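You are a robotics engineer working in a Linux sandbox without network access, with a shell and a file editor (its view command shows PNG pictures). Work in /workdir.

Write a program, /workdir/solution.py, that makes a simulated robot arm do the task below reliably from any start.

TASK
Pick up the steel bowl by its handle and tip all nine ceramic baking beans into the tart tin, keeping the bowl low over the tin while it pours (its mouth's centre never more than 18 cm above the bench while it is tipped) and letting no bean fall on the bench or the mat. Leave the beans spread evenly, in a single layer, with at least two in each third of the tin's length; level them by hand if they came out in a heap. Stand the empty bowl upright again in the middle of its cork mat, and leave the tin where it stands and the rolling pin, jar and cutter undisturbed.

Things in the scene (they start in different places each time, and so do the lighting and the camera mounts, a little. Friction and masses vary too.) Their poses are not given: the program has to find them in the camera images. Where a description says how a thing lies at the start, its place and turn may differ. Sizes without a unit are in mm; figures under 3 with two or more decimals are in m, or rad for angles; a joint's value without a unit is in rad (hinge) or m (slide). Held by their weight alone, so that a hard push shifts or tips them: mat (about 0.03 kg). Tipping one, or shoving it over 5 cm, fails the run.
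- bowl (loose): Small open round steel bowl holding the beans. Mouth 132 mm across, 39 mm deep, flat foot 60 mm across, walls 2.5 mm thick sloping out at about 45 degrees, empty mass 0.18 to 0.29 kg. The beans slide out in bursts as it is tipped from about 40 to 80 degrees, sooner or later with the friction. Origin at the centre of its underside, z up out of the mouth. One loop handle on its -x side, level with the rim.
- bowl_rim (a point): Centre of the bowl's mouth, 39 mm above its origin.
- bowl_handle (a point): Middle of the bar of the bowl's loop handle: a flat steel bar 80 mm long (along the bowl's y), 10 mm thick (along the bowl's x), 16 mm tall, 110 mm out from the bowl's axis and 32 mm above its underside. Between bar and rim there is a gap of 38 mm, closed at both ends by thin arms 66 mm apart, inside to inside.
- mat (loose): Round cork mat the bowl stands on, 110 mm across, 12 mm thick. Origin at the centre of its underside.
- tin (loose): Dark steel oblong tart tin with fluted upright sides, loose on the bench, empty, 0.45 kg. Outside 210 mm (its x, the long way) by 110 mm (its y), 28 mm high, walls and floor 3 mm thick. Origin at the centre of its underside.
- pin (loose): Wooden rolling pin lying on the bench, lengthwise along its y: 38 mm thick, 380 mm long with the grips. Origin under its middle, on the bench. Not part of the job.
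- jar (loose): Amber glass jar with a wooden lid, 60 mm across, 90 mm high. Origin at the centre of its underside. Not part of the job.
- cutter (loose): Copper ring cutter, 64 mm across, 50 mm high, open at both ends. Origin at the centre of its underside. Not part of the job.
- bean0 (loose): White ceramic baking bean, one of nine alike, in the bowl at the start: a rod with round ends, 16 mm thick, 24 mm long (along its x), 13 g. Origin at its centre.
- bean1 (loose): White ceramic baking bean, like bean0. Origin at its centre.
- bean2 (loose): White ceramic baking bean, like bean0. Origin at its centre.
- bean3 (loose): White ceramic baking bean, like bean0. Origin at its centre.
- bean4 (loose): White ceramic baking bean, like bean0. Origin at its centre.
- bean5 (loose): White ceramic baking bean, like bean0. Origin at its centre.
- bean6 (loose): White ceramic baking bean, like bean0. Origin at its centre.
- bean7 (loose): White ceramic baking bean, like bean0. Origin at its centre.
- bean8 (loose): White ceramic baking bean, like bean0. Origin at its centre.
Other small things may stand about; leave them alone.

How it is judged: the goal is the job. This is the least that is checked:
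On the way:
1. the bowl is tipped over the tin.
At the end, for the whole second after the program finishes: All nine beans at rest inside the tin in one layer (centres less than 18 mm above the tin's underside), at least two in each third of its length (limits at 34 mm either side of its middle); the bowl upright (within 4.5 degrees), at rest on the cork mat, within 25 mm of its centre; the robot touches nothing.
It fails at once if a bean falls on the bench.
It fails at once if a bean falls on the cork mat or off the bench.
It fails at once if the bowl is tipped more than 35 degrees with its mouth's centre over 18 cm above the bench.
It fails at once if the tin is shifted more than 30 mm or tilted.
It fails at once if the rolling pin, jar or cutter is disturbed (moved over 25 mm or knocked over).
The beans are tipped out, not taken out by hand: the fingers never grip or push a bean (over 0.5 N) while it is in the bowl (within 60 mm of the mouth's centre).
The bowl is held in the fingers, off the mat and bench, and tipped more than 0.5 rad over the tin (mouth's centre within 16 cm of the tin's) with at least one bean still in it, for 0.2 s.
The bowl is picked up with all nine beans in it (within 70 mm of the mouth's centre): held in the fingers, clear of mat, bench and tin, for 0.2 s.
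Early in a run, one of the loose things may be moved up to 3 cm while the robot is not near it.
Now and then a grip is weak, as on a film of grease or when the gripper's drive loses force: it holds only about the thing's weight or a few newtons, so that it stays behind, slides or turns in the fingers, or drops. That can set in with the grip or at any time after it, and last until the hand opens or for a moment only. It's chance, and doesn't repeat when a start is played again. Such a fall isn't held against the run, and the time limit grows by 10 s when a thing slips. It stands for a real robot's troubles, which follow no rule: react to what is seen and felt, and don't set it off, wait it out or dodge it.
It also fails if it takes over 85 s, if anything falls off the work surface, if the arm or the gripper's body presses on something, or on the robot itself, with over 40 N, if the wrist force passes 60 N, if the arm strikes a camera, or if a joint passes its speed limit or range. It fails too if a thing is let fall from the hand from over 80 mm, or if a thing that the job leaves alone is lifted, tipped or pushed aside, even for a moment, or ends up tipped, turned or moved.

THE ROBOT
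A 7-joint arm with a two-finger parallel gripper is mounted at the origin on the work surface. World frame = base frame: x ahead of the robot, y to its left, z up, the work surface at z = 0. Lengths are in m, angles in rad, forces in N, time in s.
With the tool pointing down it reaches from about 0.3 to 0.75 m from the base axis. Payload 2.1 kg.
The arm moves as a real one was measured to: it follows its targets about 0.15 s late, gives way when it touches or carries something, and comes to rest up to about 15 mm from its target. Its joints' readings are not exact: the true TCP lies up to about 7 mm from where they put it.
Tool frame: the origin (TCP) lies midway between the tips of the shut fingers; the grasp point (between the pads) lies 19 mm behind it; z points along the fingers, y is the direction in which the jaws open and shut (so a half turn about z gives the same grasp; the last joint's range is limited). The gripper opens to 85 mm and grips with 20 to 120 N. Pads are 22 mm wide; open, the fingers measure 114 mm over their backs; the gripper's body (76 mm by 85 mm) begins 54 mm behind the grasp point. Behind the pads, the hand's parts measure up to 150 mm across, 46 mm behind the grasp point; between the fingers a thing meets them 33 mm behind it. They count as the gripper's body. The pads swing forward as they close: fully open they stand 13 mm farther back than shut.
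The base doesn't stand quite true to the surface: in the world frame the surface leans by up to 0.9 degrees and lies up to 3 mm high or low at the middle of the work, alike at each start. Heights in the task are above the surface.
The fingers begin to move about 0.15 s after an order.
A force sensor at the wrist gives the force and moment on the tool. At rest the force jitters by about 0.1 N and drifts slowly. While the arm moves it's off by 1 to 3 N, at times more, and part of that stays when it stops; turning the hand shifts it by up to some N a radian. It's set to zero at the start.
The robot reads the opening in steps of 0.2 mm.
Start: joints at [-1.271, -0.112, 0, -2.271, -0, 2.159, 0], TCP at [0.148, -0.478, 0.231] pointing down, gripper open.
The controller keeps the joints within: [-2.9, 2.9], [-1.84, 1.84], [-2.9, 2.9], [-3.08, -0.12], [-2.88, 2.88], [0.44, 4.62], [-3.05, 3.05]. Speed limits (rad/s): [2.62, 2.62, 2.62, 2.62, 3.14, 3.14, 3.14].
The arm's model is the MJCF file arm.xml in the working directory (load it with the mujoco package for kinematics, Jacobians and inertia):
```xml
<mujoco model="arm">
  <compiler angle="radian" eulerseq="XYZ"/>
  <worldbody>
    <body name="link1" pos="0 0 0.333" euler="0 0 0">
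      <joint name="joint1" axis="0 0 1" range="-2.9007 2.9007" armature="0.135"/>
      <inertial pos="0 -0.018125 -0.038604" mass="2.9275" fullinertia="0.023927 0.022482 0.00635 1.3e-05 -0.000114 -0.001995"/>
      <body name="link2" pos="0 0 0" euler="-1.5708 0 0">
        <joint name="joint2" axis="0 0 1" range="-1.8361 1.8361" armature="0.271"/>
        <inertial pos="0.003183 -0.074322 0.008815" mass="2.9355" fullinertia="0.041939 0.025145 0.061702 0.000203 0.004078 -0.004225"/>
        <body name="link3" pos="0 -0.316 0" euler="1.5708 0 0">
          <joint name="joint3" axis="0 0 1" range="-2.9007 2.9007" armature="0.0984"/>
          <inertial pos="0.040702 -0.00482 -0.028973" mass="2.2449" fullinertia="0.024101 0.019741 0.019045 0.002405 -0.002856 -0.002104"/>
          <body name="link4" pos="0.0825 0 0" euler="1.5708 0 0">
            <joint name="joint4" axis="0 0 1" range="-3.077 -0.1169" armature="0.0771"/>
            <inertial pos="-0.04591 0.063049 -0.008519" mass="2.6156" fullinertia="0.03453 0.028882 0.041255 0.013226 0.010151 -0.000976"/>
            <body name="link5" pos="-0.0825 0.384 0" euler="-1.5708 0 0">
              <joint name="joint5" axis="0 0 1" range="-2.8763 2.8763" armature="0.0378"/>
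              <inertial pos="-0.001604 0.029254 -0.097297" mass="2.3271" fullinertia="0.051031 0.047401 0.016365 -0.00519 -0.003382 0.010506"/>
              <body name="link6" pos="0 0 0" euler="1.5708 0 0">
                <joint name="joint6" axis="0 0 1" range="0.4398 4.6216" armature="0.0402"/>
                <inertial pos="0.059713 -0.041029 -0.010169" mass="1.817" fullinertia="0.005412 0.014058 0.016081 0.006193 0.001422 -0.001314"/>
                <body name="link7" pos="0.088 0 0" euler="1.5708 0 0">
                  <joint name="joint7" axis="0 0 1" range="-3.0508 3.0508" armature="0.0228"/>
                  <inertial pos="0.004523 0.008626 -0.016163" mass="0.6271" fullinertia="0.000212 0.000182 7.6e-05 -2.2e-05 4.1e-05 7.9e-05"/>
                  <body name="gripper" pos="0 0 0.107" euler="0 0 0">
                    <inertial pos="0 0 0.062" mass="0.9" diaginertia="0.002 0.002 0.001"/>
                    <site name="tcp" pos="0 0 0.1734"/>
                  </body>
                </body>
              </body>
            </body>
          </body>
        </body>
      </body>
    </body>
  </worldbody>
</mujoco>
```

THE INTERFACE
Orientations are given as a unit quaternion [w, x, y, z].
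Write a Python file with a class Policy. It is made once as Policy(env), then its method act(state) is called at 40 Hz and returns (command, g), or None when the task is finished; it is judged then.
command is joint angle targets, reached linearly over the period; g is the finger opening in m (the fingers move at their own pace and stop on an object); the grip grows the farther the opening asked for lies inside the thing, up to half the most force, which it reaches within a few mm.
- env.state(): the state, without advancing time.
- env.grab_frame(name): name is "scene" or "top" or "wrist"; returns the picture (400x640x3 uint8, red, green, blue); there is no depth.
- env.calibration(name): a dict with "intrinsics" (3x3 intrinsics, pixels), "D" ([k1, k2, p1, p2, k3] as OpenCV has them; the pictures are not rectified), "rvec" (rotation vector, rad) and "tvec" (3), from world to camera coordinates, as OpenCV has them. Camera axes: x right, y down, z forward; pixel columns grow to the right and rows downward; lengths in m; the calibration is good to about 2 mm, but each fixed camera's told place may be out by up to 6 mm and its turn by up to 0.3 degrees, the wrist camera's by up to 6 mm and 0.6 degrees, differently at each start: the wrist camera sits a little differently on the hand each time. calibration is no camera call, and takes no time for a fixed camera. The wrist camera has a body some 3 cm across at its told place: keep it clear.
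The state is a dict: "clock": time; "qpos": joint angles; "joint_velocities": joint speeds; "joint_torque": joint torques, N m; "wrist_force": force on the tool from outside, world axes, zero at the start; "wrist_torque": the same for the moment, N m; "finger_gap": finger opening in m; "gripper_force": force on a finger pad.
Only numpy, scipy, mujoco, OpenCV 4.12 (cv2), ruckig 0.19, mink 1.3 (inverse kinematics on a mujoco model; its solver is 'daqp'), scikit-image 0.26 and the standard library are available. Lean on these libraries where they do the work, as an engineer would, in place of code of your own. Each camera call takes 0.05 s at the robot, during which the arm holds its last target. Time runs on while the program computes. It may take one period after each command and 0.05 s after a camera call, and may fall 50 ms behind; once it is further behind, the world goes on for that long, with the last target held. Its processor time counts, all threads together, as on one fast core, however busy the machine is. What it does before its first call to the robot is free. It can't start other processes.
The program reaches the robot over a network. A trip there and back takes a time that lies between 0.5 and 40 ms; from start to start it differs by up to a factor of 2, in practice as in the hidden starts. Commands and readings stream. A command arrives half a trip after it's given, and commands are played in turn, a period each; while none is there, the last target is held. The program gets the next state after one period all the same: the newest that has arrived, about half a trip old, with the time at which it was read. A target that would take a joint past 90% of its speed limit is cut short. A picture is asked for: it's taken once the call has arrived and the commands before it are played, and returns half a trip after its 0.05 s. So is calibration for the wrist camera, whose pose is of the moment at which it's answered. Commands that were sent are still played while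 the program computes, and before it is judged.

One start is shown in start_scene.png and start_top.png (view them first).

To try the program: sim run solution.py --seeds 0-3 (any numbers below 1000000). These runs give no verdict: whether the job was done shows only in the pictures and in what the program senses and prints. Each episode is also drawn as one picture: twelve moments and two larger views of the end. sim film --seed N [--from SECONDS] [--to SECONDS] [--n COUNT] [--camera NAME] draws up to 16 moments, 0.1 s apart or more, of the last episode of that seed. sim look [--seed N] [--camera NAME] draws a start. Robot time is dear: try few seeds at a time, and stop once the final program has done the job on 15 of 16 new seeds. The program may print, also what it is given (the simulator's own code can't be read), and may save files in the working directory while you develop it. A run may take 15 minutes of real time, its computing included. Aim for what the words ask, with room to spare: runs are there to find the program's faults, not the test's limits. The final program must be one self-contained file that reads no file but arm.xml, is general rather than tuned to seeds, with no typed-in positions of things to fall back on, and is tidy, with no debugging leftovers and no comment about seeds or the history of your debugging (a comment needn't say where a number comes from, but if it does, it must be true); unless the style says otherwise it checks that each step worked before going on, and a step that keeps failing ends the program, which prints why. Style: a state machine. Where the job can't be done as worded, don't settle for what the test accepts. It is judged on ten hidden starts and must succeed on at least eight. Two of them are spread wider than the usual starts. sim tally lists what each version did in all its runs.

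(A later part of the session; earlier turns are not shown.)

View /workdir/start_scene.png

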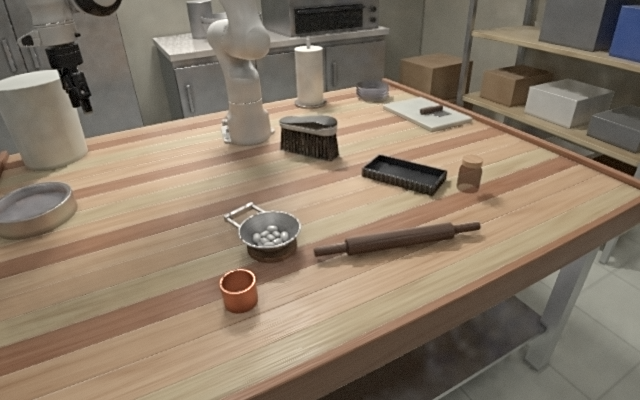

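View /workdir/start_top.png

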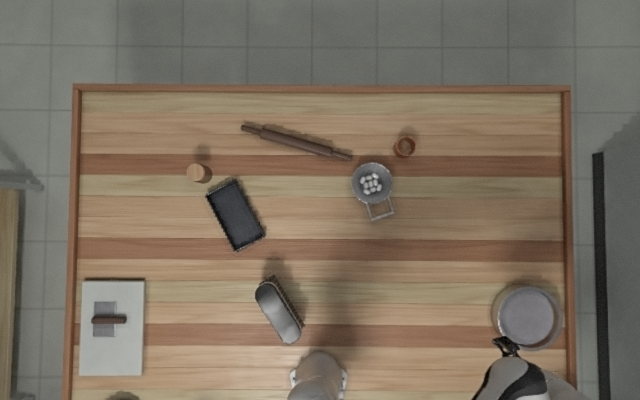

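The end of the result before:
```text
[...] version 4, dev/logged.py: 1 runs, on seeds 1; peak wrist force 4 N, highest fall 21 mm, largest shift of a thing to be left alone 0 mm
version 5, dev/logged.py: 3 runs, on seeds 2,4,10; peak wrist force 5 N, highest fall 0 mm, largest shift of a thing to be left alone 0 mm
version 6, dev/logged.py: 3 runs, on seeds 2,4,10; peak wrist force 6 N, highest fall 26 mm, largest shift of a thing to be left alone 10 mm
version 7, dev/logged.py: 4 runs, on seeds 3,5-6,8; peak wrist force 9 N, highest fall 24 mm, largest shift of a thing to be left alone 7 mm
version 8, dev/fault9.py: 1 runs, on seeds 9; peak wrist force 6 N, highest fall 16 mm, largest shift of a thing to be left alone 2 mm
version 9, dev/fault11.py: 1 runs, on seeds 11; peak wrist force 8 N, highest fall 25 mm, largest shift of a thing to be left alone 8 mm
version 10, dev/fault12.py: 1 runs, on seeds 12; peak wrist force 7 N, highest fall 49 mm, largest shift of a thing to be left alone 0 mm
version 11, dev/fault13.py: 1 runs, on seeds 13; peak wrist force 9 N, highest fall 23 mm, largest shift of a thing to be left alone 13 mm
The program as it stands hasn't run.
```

```bash
cd /workdir && cat dev/load.py dev/p_log.py dev/lg.py; ls -la dev/data pics; sim --help; sim film --help
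```

```text
import pickle,glob,numpy as np,cv2
np.set_printoptions(precision=2,suppress=True,linewidth=220)
def runs(): return sorted(glob.glob('/workdir/dev/data/r_*.part'))
def load(f):
    if isinstance(f,int): f=runs()[f]
    log=[];shots=[]
    with open(f,'rb') as h:
        while 1:
            try: l,s,said,cal,mount=pickle.load(h)
            except EOFError: break
            log+=l
            if s: shots.append(s)
    return dict(log=log,shots=shots,said=said,cal=cal,mount=mount)
def sheet(ims,cols,fn='/workdir/m1.png'):
    ims=list(ims);ims+=[ims[0]*0]*(-len(ims)%cols)
    cv2.imwrite(fn,np.vstack([np.hstack(ims[i:i+cols]) for i in range(0,len(ims),cols)]))
def tag(s):
    im=s['image'][...,::-1].copy();cv2.putText(im,f"{s['state']['clock']:.1f} {s['at']}",(5,20),0,.6,(0,255,0),2);return im

import pickle as _pk, time as _tm
np.set_printoptions(precision=1,suppress=True,linewidth=200)
_Base=Policy
class Policy(_Base):
    def __init__(s,env):
        s._log=[];s._shots=[];s._said=[];s._name=f'dev/data/r_{_tm.time():.3f}.pkl';print(s._name)
        super().__init__(env)
    def say(s,t):
        s._said.append((s.state['clock'],t));super().say(t)
        s._dump()
    def _dump(s):
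        if getattr(s,'_done',0): _pk.dump(dict(log=s._log,shots=s._shots,said=s._said,cal=s.calibrations,mount=s.mount),open(s._name,'wb'))
    def look(s,name):
        v=super().look(name)
        s._shots.append(dict(name=name,image=v.image.astype(np.uint8),camera=v.camera.copy(),state=s.state,at=s._said[-1][1],tin=getattr(s,'tin',None),bowl=getattr(s,'bowl',None),grip=getattr(getattr(s,'plan',None),'grip',None),hand=s.hand()))
        with open(s._name+'.part','ab') as f: _pk.dump((s._log,s._shots[-1],s._said,s.calibrations,s.mount),f)
        s._log=[]
        return v
    def act(s,st):
        r=super().act(st)
        if r is not None: s._log.append((st['clock'],st['qpos'],st['wrist_force'],st['wrist_torque'],st['finger_gap'],st['gripper_force'],s.reference,r[0],r[1]))
        if r is None or len(s._log)>=10:
            with open(s._name+'.part','ab') as f: _pk.dump((s._log,None,s._said,s.calibrations,s.mount),f)
            s._log=[]
        return r
from load import *
import sys
exec(open('/workdir/solution.py').read())
arm=Arm();D=load(int(sys.argv[1]));a,b,n=map(float,sys.argv[2:5]);L=D['log']
for i in range(6,len(L),int(n)):
    l=L[i]
    if a<=l[0]<=b:
        H=arm.hand(l[1]);E=arm.hand(L[i-6][6])
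        print(f'{l[0]:.2f}',(H[:3,3]*1000).round(0),((E-H)[:3,3]*1000).round(1),f'{np.degrees(Rotation.from_matrix(E[:3,:3].T@H[:3,:3]).magnitude()):.1f}',l[2].round(1),(H[:3,:3].T@l[3]).round(2),f'{l[4]*1000:.1f} {l[5]:.0f}')
dev/data:
total 336224
drwxr-xr-x 2 agent agent     4096 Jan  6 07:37 .
drwxr-xr-x 3 agent agent     4096 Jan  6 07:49 ..
-rw-r--r-- 1 agent agent  2305744 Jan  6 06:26 p0_1799216804.375.pkl
-rw-r--r-- 1 agent agent  2305744 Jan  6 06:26 p0_1799216804.380.pkl
-rw-r--r-- 1 agent agent  2305744 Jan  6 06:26 p0_1799216804.385.pkl
-rw-r--r-- 1 agent agent  7985964 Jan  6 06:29 p1_1799216972.088.pkl
-rw-r--r-- 1 agent agent  7985964 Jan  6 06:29 p1_1799216972.139.pkl
-rw-r--r-- 1 agent agent  4772742 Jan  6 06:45 r_1799217889.831.pkl.part
-rw-r--r-- 1 agent agent 12143366 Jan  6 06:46 r_1799217889.962.pkl.part
-rw-r--r-- 1 agent agent 15325112 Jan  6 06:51 r_1799218189.877.pkl.part
-rw-r--r-- 1 agent agent  2355223 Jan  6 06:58 r_1799218719.346.pkl.part
-rw-r--r-- 1 agent agent 17860315 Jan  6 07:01 r_1799218719.426.pkl.part
-rw-r--r-- 1 agent agent 17806479 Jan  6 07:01 r_1799218719.543.pkl.part
-rw-r--r-- 1 agent agent 20556147 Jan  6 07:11 r_1799219292.622.pkl.part
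-rw-r--r-- 1 agent agent 22345060 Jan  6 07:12 r_1799219292.813.pkl.part
-rw-r--r-- 1 agent agent 22306821 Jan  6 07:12 r_1799219293.182.pkl.part
-rw-r--r-- 1 agent agent 22208166 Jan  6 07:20 r_1799219748.397.pkl.part
-rw-r--r-- 1 agent agent 17132671 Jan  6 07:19 r_1799219748.401.pkl.part
-rw-r--r-- 1 agent agent 18801608 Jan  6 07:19 r_1799219748.597.pkl.part
-rw-r--r-- 1 agent agent 18738593 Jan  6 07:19 r_1799219748.847.pkl.part
-rw-r--r-- 1 agent agent 20505729 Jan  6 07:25 r_1799220154.658.pkl.part
-rw-r--r-- 1 agent agent 18749011 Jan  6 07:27 r_1799220328.615.pkl.part
-rw-r--r-- 1 agent agent 36749449 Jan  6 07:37 r_1799220787.875.pkl.part
-rw-r--r-- 1 agent agent 32954692 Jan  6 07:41 r_1799221048.597.pkl.part

pics:
total 52188
drwxr-xr-x 2 agent agent    4096 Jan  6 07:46 .
drwxr-xr-x 4 agent agent    4096 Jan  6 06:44 ..
-rw-r--r-- 1 agent agent 1828963 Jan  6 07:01 film_11_10.png
-rw-r--r-- 1 agent agent 1861636 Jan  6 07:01 film_11_2.png
-rw-r--r-- 1 agent agent 1568525 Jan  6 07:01 film_11_4.png
-rw-r--r-- 1 agent agent 1918651 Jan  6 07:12 film_14_10.png
-rw-r--r-- 1 agent agent 1912152 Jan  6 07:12 film_14_2.png
-rw-r--r-- 1 agent agent 2002756 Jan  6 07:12 film_14_4.png
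-rw-r--r-- 1 agent agent 1851596 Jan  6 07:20 film_18_3.png
-rw-r--r-- 1 agent agent 1997134 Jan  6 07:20 film_18_5.png
-rw-r--r-- 1 agent agent 1913034 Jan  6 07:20 film_18_6.png
-rw-r--r-- 1 agent agent 1905499 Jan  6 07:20 film_18_8.png
-rw-r--r-- 1 agent agent 1898698 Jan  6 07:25 film_19_9.png
-rw-r--r-- 1 agent agent 1972835 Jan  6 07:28 film_20_11.png
-rw-r--r-- 1 agent agent 1846402 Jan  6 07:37 film_21_12.png
-rw-r--r-- 1 agent agent 1913646 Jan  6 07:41 film_22_13.png
-rw-r--r-- 1 agent agent 1699525 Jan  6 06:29 film_5_0.png
-rw-r--r-- 1 agent agent 1775590 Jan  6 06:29 film_5_4.png
-rw-r--r-- 1 agent agent 1888539 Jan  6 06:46 film_7_1.png
-rw-r--r-- 1 agent agent 1825925 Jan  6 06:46 film_7_7.png
-rw-r--r-- 1 agent agent 1946234 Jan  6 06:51 film_8_1.png
-rw-r--r-- 1 agent agent  340948 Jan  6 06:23 look_1.png
-rw-r--r-- 1 agent agent  306804 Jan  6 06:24 look_10.png
-rw-r--r-- 1 agent agent  306450 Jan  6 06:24 look_11.png
-rw-r--r-- 1 agent agent  299885 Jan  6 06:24 look_12.png
-rw-r--r-- 1 agent agent  307577 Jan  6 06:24 look_13.png
-rw-r--r-- 1 agent agent  297550 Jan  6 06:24 look_14.png
-rw-r--r-- 1 agent agent  301278 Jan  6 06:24 look_15.png
-rw-r--r-- 1 agent agent  310381 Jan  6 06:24 look_16.png
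-rw-r--r-- 1 agent agent  304458 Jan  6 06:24 look_17.png
-rw-r--r-- 1 agent agent  307356 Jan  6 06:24 look_18.png
-rw-r--r-- 1 agent agent  300383 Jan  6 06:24 look_19.png
-rw-r--r-- 1 agent agent  355595 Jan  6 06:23 look_2.png
-rw-r--r-- 1 agent agent  299562 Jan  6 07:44 look_20.png
-rw-r--r-- 1 agent agent  302715 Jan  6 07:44 look_21.png
-rw-r--r-- 1 agent agent  303863 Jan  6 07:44 look_22.png
-rw-r--r-- 1 agent agent  302423 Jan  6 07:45 look_23.png
-rw-r--r-- 1 agent agent  302691 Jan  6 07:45 look_24.png
-rw-r--r-- 1 agent agent  301921 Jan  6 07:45 look_25.png
-rw-r--r-- 1 agent agent  300489 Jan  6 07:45 look_26.png
-rw-r--r-- 1 agent agent  298731 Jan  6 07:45 look_27.png
-rw-r--r-- 1 agent agent  305955 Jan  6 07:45 look_28.png
-rw-r--r-- 1 agent agent  295955 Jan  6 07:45 look_29.png
-rw-r--r-- 1 agent agent  348701 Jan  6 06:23 look_3.png
-rw-r--r-- 1 agent agent  296335 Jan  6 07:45 look_30.png
-rw-r--r-- 1 agent agent  306813 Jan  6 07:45 look_31.png
-rw-r--r-- 1 agent agent  298534 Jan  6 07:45 look_32.png
-rw-r--r-- 1 agent agent  295983 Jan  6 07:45 look_33.png
-rw-r--r-- 1 agent agent  298837 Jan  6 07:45 look_34.png
-rw-r--r-- 1 agent agent  307788 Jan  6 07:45 look_35.png
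-rw-r--r-- 1 agent agent  303092 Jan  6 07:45 look_36.png
-rw-r--r-- 1 agent agent  305156 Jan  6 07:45 look_37.png
-rw-r--r-- 1 agent agent  306327 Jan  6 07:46 look_38.png
-rw-r--r-- 1 agent agent  300422 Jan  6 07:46 look_39.png
-rw-r--r-- 1 agent agent  342565 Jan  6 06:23 look_4.png
-rw-r--r-- 1 agent agent  300397 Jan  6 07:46 look_40.png
-rw-r--r-- 1 agent agent  301292 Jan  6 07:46 look_41.png
-rw-r--r-- 1 agent agent  298759 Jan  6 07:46 look_42.png
-rw-r--r-- 1 agent agent  303154 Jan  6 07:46 look_43.png
-rw-r--r-- 1 agent agent  350424 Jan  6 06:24 look_5.png
-rw-r--r-- 1 agent agent  351932 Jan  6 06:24 look_6.png
-rw-r--r-- 1 agent agent  358861 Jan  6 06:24 look_7.png
-rw-r--r-- 1 agent agent  296102 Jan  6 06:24 look_8.png
-rw-r--r-- 1 agent agent  303433 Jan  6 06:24 look_9.png
-rw-r--r-- 1 agent agent 1788214 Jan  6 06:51 part_0_1.png
-rw-r--r-- 1 agent agent 1261014 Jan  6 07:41 part_1_12.png
-rw-r--r-- 1 agent agent 1401094 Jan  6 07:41 part_2_13.png
usage: sim [-h] {run,look,film,tally} ...

positional arguments:
  {run,look,film,tally}

options:
  -h, --help            show this help message and exit
usage: sim film [-h] [--seed SEED] [--from START] [--to STOP] [--n N]
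                [--camera CAMERA]

options:
  -h, --help       show this help message and exit
  --seed SEED
  --from START
  --to STOP
  --n N
  --camera CAMERA
```

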